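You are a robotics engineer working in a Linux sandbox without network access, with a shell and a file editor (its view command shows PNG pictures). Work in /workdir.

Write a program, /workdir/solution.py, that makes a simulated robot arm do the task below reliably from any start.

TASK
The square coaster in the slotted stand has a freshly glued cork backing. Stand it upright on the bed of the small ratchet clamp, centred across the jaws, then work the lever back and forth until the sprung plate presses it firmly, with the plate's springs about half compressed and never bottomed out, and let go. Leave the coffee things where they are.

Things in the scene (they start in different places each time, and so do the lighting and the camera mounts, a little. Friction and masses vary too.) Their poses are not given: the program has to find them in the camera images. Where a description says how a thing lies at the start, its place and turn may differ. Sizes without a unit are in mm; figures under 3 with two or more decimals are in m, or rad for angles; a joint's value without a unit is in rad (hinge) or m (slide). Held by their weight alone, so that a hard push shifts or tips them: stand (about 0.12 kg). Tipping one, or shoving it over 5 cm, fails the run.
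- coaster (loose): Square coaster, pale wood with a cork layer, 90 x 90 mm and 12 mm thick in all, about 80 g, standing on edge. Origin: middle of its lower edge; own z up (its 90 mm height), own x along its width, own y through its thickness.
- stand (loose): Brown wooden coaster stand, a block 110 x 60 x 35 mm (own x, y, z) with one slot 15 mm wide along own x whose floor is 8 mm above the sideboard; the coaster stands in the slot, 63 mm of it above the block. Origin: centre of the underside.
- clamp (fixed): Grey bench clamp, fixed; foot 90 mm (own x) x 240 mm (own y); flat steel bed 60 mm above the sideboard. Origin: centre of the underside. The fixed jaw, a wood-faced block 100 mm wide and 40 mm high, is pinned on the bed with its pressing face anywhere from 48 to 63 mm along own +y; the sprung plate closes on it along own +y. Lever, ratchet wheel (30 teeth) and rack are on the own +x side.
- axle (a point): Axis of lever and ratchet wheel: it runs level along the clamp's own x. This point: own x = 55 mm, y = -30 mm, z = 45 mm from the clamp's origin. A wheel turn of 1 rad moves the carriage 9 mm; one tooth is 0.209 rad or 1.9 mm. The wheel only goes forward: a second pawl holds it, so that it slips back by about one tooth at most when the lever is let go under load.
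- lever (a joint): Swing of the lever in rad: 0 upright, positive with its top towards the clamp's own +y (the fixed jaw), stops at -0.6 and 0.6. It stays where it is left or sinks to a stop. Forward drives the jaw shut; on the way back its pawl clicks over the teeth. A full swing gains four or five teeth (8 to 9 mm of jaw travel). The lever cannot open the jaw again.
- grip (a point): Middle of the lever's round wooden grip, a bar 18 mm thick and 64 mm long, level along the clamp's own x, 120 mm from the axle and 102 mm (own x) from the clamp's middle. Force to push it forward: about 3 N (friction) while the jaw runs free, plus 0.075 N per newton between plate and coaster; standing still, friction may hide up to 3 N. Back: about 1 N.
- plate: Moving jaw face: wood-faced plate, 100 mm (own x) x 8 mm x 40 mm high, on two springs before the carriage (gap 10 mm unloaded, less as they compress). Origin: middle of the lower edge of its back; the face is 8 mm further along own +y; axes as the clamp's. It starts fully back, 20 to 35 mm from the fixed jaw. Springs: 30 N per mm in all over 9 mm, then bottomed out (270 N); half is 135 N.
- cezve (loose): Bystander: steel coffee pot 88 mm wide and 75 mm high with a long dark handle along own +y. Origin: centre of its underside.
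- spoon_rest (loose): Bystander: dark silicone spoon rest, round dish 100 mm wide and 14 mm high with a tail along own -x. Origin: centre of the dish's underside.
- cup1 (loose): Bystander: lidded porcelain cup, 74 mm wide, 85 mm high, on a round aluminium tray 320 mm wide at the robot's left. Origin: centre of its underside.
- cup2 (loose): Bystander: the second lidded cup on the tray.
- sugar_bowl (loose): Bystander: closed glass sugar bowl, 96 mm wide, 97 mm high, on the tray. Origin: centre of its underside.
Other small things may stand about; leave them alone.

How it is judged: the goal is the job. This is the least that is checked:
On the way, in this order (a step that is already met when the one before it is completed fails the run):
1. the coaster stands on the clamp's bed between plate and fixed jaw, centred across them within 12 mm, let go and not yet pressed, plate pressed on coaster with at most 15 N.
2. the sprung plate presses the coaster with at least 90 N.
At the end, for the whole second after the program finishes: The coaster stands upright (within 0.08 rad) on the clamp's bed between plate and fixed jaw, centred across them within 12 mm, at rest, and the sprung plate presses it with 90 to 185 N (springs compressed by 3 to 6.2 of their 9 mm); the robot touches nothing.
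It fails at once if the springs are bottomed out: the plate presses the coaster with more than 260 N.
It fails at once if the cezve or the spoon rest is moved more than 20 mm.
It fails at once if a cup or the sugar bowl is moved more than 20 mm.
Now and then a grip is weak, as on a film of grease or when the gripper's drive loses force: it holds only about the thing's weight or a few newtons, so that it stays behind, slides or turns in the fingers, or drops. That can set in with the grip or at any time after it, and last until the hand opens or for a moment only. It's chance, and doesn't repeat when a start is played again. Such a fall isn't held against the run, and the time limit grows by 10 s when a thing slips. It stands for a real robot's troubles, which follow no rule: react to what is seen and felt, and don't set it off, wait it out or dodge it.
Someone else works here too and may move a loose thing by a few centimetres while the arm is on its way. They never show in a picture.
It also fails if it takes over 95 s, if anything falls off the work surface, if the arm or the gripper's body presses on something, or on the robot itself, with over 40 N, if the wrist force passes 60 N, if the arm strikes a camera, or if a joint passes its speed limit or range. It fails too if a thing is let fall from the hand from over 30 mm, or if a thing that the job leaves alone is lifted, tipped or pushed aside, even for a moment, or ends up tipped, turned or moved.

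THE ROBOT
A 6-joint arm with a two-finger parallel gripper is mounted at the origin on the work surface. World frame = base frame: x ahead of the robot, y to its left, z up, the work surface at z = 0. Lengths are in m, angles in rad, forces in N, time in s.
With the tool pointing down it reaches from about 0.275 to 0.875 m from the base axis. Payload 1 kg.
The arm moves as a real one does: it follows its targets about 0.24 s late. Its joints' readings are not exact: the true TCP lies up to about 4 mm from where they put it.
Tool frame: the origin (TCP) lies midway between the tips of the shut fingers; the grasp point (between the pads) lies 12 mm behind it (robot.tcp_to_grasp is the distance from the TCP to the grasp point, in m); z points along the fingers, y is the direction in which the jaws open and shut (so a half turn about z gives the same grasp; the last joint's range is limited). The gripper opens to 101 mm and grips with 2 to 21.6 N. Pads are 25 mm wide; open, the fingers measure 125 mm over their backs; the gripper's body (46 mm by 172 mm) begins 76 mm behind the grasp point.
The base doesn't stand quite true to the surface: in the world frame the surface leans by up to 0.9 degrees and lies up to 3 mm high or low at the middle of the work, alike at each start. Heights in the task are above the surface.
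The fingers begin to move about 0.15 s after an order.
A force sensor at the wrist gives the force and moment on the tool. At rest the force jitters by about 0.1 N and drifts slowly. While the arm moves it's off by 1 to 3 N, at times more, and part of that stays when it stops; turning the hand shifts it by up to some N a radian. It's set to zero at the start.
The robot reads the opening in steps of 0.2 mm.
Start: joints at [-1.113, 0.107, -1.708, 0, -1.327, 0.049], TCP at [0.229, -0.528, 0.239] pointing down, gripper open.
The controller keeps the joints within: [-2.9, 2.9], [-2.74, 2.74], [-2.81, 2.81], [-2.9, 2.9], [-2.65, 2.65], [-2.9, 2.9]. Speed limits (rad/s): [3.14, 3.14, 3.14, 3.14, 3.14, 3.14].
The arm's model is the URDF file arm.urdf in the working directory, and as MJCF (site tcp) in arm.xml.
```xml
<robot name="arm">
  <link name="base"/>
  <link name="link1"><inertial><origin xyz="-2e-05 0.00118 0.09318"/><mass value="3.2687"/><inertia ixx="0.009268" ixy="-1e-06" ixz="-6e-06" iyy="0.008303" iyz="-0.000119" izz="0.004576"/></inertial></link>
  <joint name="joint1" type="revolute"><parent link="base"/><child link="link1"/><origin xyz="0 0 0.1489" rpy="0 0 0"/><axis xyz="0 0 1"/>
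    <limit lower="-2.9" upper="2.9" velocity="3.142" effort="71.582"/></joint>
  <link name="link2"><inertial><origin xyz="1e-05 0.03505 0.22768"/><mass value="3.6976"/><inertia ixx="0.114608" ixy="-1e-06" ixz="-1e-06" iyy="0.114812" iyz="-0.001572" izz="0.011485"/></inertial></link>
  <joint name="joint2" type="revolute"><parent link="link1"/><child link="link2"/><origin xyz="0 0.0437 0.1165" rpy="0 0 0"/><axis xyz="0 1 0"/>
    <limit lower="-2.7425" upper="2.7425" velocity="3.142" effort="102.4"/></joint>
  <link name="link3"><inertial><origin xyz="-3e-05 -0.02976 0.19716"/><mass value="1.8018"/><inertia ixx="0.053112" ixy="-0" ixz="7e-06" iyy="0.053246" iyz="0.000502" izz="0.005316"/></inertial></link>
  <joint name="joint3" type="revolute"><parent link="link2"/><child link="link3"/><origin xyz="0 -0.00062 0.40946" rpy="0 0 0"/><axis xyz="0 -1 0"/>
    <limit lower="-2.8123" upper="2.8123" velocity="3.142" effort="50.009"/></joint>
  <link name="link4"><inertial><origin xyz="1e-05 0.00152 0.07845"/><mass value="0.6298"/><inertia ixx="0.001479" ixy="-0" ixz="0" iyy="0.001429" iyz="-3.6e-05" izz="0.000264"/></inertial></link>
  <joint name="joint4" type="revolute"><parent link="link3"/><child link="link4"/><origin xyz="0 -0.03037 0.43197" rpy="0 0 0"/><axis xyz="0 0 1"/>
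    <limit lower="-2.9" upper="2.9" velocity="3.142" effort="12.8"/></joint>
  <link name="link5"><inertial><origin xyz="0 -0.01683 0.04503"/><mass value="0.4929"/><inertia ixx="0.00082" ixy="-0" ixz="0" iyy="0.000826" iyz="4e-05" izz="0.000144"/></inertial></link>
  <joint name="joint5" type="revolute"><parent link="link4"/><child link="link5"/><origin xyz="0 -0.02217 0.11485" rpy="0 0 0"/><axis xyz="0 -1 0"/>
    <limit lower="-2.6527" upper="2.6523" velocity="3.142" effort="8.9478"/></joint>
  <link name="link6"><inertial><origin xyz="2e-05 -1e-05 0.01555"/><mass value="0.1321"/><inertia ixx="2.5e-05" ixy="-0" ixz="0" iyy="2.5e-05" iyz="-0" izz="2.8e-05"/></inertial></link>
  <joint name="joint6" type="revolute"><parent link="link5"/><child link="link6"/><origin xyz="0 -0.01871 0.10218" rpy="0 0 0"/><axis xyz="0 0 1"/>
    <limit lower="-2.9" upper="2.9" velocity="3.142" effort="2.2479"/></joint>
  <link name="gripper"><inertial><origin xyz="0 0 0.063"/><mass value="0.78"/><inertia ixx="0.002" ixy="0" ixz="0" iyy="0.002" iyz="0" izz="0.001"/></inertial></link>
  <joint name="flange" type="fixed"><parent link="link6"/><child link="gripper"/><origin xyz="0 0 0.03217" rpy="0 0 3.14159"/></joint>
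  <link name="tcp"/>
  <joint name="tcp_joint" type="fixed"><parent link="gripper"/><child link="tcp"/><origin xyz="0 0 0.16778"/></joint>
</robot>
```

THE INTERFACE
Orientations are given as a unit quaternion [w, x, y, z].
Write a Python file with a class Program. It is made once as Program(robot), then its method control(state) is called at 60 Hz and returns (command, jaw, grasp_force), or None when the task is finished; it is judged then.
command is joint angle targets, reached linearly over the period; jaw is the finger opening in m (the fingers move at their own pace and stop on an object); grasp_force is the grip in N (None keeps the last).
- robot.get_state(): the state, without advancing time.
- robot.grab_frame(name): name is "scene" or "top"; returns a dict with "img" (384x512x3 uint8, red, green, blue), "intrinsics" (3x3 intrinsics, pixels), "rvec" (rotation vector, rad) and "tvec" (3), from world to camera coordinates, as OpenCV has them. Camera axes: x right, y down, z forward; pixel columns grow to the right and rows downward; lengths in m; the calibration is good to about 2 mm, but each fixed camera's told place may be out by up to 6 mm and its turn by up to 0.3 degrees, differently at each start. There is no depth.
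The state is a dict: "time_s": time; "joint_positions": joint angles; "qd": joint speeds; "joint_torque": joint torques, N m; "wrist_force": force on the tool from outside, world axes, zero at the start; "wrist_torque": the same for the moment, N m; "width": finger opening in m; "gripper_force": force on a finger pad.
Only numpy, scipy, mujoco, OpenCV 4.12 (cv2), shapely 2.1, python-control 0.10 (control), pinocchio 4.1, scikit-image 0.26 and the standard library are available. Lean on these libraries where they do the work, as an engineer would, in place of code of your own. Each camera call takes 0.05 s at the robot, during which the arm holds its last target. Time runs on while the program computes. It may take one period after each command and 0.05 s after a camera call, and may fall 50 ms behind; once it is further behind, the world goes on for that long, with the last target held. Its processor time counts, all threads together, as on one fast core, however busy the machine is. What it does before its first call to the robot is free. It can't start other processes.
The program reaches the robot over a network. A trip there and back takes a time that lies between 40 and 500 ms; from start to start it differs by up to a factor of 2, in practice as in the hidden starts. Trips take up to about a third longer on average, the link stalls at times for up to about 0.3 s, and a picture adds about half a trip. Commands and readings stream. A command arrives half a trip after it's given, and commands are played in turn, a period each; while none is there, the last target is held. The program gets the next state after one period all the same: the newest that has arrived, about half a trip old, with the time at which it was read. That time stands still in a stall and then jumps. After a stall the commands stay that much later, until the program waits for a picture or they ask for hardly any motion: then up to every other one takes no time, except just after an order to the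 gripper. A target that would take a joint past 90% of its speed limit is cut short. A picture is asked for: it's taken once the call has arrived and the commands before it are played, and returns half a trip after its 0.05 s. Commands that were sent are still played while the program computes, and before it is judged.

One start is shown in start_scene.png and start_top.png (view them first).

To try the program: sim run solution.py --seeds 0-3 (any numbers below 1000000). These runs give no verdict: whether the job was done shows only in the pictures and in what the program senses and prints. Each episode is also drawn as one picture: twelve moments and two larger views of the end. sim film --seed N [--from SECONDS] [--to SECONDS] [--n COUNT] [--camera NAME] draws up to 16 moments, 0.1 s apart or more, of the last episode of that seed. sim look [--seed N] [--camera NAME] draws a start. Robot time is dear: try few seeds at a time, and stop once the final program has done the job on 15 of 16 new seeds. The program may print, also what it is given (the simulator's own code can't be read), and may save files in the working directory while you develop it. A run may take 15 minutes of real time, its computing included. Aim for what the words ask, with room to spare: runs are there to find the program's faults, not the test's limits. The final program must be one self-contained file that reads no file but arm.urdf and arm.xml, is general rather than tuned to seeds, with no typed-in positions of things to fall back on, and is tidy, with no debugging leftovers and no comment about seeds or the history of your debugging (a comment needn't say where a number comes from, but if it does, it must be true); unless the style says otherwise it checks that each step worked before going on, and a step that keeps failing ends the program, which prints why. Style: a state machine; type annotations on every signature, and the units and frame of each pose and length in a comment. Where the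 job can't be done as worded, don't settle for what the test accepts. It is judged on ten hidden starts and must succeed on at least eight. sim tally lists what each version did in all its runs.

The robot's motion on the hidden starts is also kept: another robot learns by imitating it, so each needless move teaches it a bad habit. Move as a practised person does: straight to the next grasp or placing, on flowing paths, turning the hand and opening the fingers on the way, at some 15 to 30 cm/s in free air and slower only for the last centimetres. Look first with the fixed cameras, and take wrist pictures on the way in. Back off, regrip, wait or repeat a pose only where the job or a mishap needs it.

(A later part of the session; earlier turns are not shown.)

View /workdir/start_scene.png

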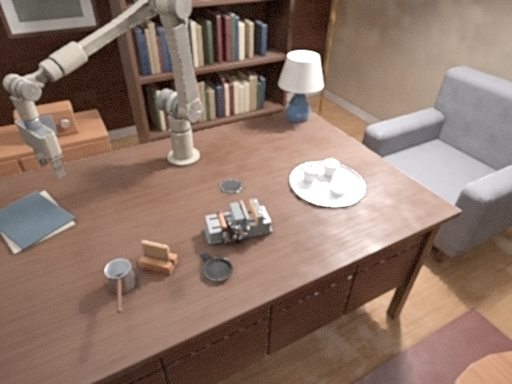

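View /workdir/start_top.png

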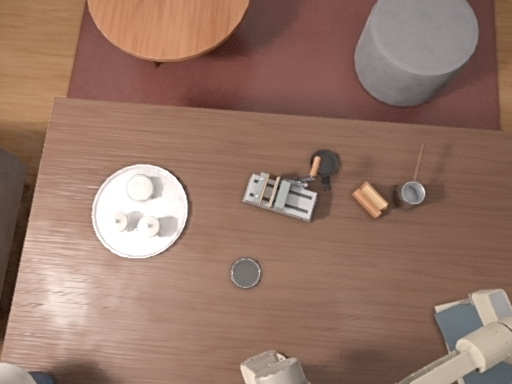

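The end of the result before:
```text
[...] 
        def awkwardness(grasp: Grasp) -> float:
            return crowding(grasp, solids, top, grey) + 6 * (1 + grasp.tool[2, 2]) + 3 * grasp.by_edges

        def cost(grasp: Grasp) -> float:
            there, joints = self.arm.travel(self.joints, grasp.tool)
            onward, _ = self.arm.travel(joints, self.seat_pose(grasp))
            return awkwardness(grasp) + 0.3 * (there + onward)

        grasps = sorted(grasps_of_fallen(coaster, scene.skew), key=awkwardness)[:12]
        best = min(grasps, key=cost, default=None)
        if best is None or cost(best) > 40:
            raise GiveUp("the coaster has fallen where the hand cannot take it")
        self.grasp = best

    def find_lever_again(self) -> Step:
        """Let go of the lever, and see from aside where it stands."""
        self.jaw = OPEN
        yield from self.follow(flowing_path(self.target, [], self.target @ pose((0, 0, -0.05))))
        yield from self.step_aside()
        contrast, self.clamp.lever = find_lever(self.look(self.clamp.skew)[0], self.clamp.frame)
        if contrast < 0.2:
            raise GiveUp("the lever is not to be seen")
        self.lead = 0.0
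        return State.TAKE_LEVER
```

```bash
cd /workdir && cat dev/wrap.py dev/drop.py dev/lev.py dev/ed.py; python dev/lev.py 125 126 127 128; sim tally | tail -40
```

```text
import sys,os,pickle,time,traceback
import numpy as np
sys.path.insert(0,'/workdir');sys.dont_write_bytecode=True
import solution as S
np.set_printoptions(precision=1,suppress=True,linewidth=200)
class Rec:
    def __init__(s,r,o): s.r=r;s.o=o;s.tcp_to_grasp=r.tcp_to_grasp
    def get_state(s): return s.r.get_state()
    def grab_frame(s,n):
        f=s.r.grab_frame(n);s.o.pics.append((s.o.state.name,n,f,s.r.get_state()));return f
class Program(S.Program):
    def __init__(s,robot):
        s.log=[];s.pics=[];s.notes=[];s.last=None;s.line=[];super().__init__(Rec(robot,s))
    def hook(s,st): pass
    def control(s,st):
        t=time.process_time()
        try: s.hook(st);out=super().control(st)
        except Exception: traceback.print_exc(file=sys.stdout);out=None
        r=getattr(s,'ratchet',None)
        s.log.append(dict(tag=s.state.name,st=st,T=s.target,M=s.arm.tool(st['joint_positions']),q=s.joints,jaw=s.jaw,off=s.offset.copy(),held=getattr(s,"grasp",None) and s.grasp.held,grasp=getattr(s,"grasp",None) and vars(s.grasp).copy(),swing=s.swing,cpu=time.process_time()-t,
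            r=r and (r.contact,r.earliest_contact,r.click,r.teeth,r.last_click(),r.contacts[-1]-1.0),fz=s.force_zero))
        if s.state!=s.last: s.line.append(f"{s.state.name}@{st['time_s']:.1f}");s.last=s.state
        if out is None or len(s.log)%300==0:
            if not hasattr(s,'id'):
                s.id=100
                while os.path.exists(f'/workdir/dev/data/r{s.id}.pkl'): s.id+=1
            if out is None or True:
                c=getattr(s,'clamp',None);d=getattr(s,'stand',None)
                pickle.dump(dict(log=s.log if out is None else s.log[-1:],pics=s.pics if out is None else [],clamp=c and vars(c),stand=d and vars(d)),open(f'/workdir/dev/data/r{s.id}.pkl','wb'))
        if out is None: print('id',s.id,' '.join(s.line))
        return out
import sys;sys.path.insert(0,'/workdir/dev')
import wrap,numpy as np
from wrap import S
class Program(wrap.Program):
    def hook(s,st):
        if s.state.name=='CARRY' and not hasattr(s,'dropped'):
            if not hasattr(s,'t0'):
                s.t0=st['time_s'];s.when=np.random.default_rng(int(s.clamp.frame[0,3]*1e3)).uniform(.45,2.0)
            if st['time_s']>s.t0+s.when: s.dropped=1;s.jaw=.03;s.t0=1e9;print('drop at',round(s.when,2))
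from ana import *
ims=[]
for i in sys.argv[1:]:
    r=Run(int(i));L=r.log;S=[];cur=None;S2=[]
    for k,l in enumerate(L):
        if l['tag'] in('PUSH','PULL','EASE_OFF'):
            p=Program.__new__(Program);p.clamp=r.clamp;p.offset=l['off'];p.reading=l['st'];p.arm=ARM;p.forces=[x['st']['wrist_force'] for x in L[k-3:k+1]];p.force_zero=l['fz'];p.lever_hand=np.diag([1,np.sign((r.clamp.frame[:3,1]@l["T"][:3,1])),1,1])
            a,f=p.feel_lever()
            if l['tag']=='PUSH' and L[k-1]['tag']!='PUSH' or cur is None: cur=[];S.append(cur)
            cur.append((a,f));S2.append((l['st']['time_s'],a,l['swing'],l['r'][4],(np.hypot(r.m[k,1]-AXLE_Y,r.m[k,2]-AXLE_Z)+PAD_DEPTH-.12)*10))
    rr=L[-1]['r'];print(i,'contact,earliest,click,teeth,last,expected',np.round(rr,3).tolist(),'lever0',round(r.clamp.lever,2),'max',np.max([c[0] for c in S[-1]]).round(3),'ends',[(round(min(c[0] for c in s),2),round(max(c[0] for c in s),2)) for s in S])
    S2=np.array(S2);S2[:,3]=np.clip(S2[:,3],-1,1)
    ims.append(np.hstack([plot([np.array(c).T for c in S],f'{i}',W=1100,H=330),plot([(S2[:,0],S2[:,k]) for k in(1,2,3,4)],'a, swing, click, dz*10',W=800,H=330)]))
cv2.imwrite('/tmp/c.png',np.vstack(ims))
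s=open('/workdir/solution.py').read()
def rep(a,b):
    global s
    assert s.count(a)==1,(s.count(a),a);s=s.replace(a,b)
def between(a,b,new):
    global s
    assert s.count(a)==1,(s.count(a),a);i=s.index(a);j=s.index(b,i) if b else len(s);s=s[:i]+new+s[j:]
def save(): open('/workdir/solution.py','w').write(s)
125 contact,earliest,click,teeth,last,expected [2.083, 2.083, 0.03, 12.0, 0.03, 2.043] lever0 -0.47 max 0.33 ends [(-0.56, 0.52), (-0.52, 0.5), (-0.51, 0.48), (-0.53, 0.33)]
126 contact,earliest,click,teeth,last,expected [1.126, 1.118, 0.04, 7.0, 0.249, 0.974] lever0 -0.34 max 0.346 ends [(-0.43, 0.51), (-0.52, 0.45), (-0.5, 0.35)]
127 contact,earliest,click,teeth,last,expected [2.246, 2.246, 0.03, 12.0, 0.239, 2.126] lever0 -0.32 max 0.317 ends [(-0.4, 0.51), (-0.51, 0.5), (-0.51, 0.55), (-0.51, 0.32)]
128 contact,earliest,click,teeth,last,expected [1.787, 1.787, 0.01, 12.0, -0.199, 1.635] lever0 0.13 max -0.082 ends [(-0.14, 0.5), (-0.54, 0.51), (-0.55, 0.53), (-0.54, -0.08)]
version 1, dev/capture.py: 1 runs, on seeds 0; peak wrist force 0 N, highest fall 0 mm, largest shift of a thing to be left alone 0 mm
version 2, dev/capture.py: 19 runs, on seeds 1-19; peak wrist force 0 N, highest fall 0 mm, largest shift of a thing to be left alone 0 mm
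version 3, dev/exp1.py: 1 runs, on seeds 9; peak wrist force 17 N, highest fall 0 mm, largest shift of a thing to be left alone 0 mm
version 4, dev/wrap.py: 4 runs, on seeds 15-16; peak wrist force 27 N, highest fall 0 mm, largest shift of a thing to be left alone 6 mm
version 5, dev/wrap.py: 4 runs, on seeds 0-3; peak wrist force 17 N, highest fall 0 mm, largest shift of a thing to be left alone 6 mm
version 6, dev/touch.py: 7 runs, on seeds 2,4-9; peak wrist force 11 N, highest fall 0 mm, largest shift of a thing to be left alone 6 mm
version 7, dev/drop.py: 10 runs, on seeds 10-19; peak wrist force 3 N, highest fall 146 mm, largest shift of a thing to be left alone 5 mm
version 8, dev/drop.py: 4 runs, on seeds 11-13,17; peak wrist force 18 N, highest fall 37 mm, largest shift of a thing to be left alone 8 mm
The program as it stands hasn't run.
```

View /tmp/c.png

```bash
cd /workdir && cat dev/ana.py; ls pics | tail -30; sim --help; sim tally --help
```

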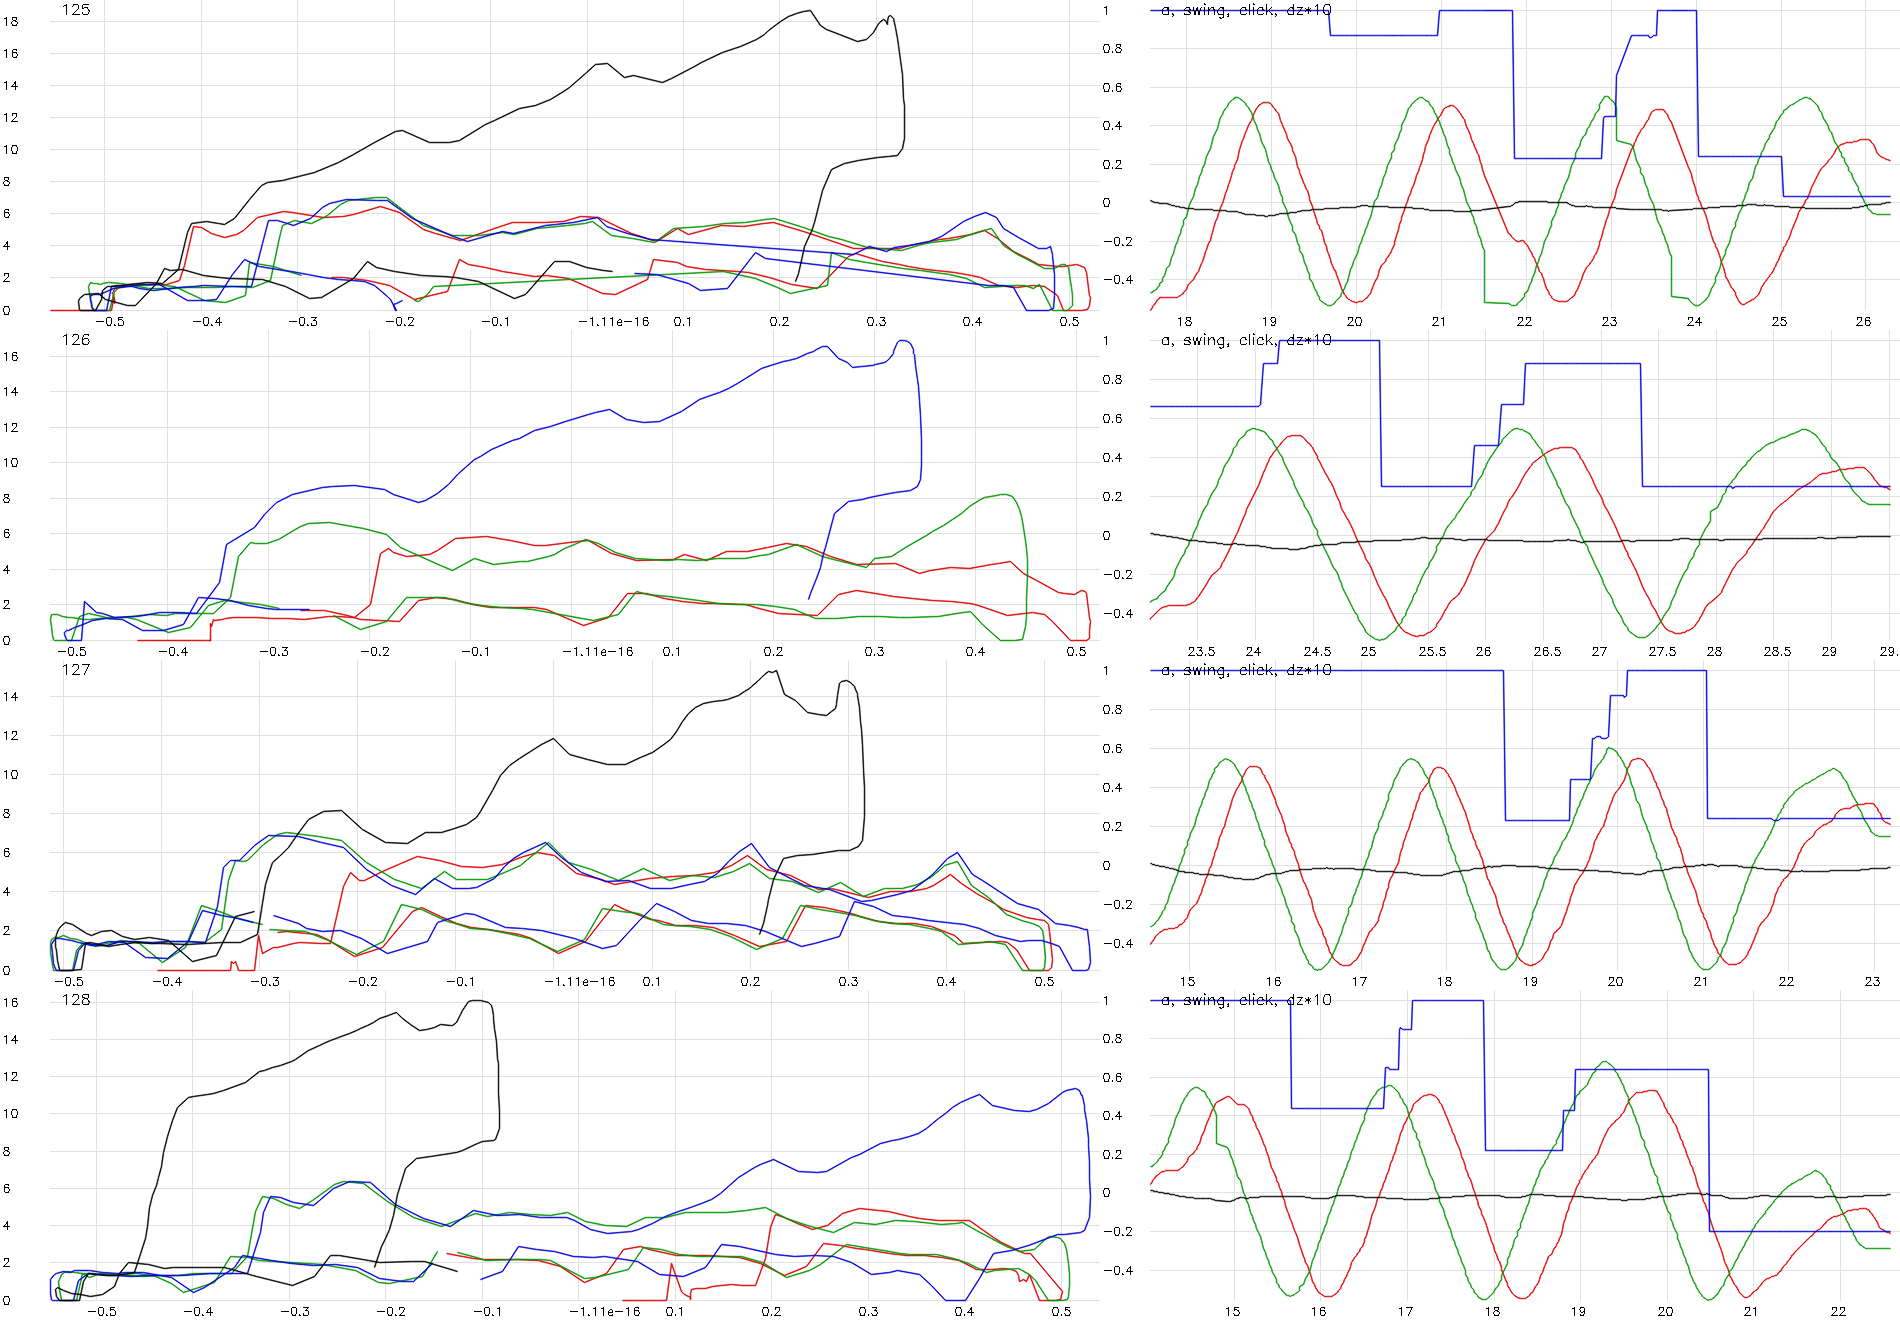

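```text
import os,sys;os.environ['OPENBLAS_NUM_THREADS']='1';sys.path.insert(0,'/workdir');sys.dont_write_bytecode=True
import pickle
from solution import *
from plot import plot
from vis import tile
np.set_printoptions(precision=1,suppress=True,linewidth=220)
os.chdir('/workdir');ARM=Arm()
class Run:
    def __init__(s,i):
        d=pickle.load(open(f'/workdir/dev/data/r{i}.pkl','rb'));s.log=L=d['log'];s.pics=d['pics'];s.clamp=Clamp(**d['clamp']);s.stand=Stand(**d['stand'])
        s.t=np.array([l['st']['time_s'] for l in L]);s.tag=np.array([l['tag'] for l in L]);C=s.clamp.frame;Ci=np.linalg.inv(C)
        s.F=np.array([l['st']['wrist_force'] for l in L])@C[:3,:3];s.off=np.array([l['off'] for l in L])
        s.c=point(Ci,np.array([l['T'][:3,3] for l in L])+s.off[-1]);s.m=point(Ci,np.array([l['M'][:3,3] for l in L])+s.off[-1])
        s.w=np.array([l['st']['width'] for l in L]);s.gf=np.array([l['st']['gripper_force'] for l in L])
        s.mk=[(s.t[i],s.tag[i]) for i in range(len(L)) if s.tag[i]!=s.tag[i-1]]
        s.looks=[];first={}
        for k in range(0,len(s.pics)-1,2):
            vs=[]
            for tag,n,f,st in s.pics[k:k+2]:
                v=View(f,first.get(n));first.setdefault(n,v);v.links=ARM.links(st['joint_positions']-.05*st['qd']);v.st=st;vs.append(v)
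            if k: vs[1].skew=s.stand.skew if tag=='APPROACH' else s.clamp.skew
            l=L[min(np.searchsorted(s.t,st['time_s']+.001),len(L)-1)]
            s.looks.append((tag,vs,l))
    def plots(s):
        t=s.t;sp=np.linalg.norm(np.diff(s.m,axis=0),axis=1)/np.maximum(np.diff(t),.016)
        return np.vstack([plot([(t,s.F[:,k]) for k in range(3)]+[(t,s.gf)],'F gf',marks=s.mk,H=250),plot([(t,s.m[:,2]*1e3),(t,s.c[:,2]*1e3),(t,s.w*1e3),(t[1:],np.convolve(sp,np.ones(4)/4,'same')*1e3)],'z meas, cmd, width, speed',H=280)])
def overlay(v,blocks,k=6,extra=()):
    p=Patch(v,blocks);im=cv2.resize(v.rgb[p.corner[1]:p.corner[1]+p.height,p.corner[0]:p.corner[0]+p.width,::-1],None,fx=k,fy=k,interpolation=cv2.INTER_CUBIC)
    lab=cv2.resize(p.draw(blocks).reshape(p.height*4,-1),im.shape[1::-1],interpolation=cv2.INTER_NEAREST)
    e=np.zeros(lab.shape,bool);e[1:]|=lab[1:]!=lab[:-1];e[:,1:]|=lab[:,1:]!=lab[:,:-1];im[e]=(im[e]*.4+np.array([255,60,0])*.6).astype(np.uint8);return im
if __name__=='__main__':
    ims=[];ov=[]
    for i in sys.argv[1:]:
        r=Run(int(i));ims.append(r.plots());print(i,'jaw',r.clamp.jaw*1e3,'skew',r.clamp.skew*1e3,r.stand.skew*1e3)
        for tag,vs,l in r.looks[1:4]:
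            print('  ',tag,'off',l['off']*1e3,'held',l['held'][:3,3]*1e3,'z',vs[0].links[-1][2,3].round(4),vs[1].links[-1][2,3].round(4))
            for v in vs:
                b=arm_blocks(v,l['off'],v.st['width'])
                b+=r.stand.blocks() if tag=='APPROACH' else [coaster_block(pose(l['off'])@v.links[-1]@l['held'])]+r.clamp.blocks(v)
                ov.append(overlay(v,b,4))
    cv2.imwrite('/tmp/a.png',np.vstack(ims));cv2.imwrite('/tmp/b.png',tile(ov,6))
film_23_16.png
film_25_15.png
film_25_16.png
film_29_0.png
film_29_1.png
film_29_2.png
film_29_3.png
film_35_4.png
film_35_5.png
film_35_6.png
film_35_7.png
film_35_8.png
film_35_9.png
film_36_2.png
film_38_10.png
film_38_11.png
film_46_12.png
film_46_13.png
film_46_14.png
film_46_15.png
film_46_16.png
film_46_17.png
film_46_18.png
film_46_19.png
film_49_11.png
film_49_12.png
film_49_13.png
film_50_17.png
look_1.png
look_2.png
usage: sim [-h] {run,look,film,tally} ...

positional arguments:
  {run,look,film,tally}

options:
  -h, --help            show this help message and exit
usage: sim tally [-h] [program]

positional arguments:
  program

options:
  -h, --help  show this help message and exit
```

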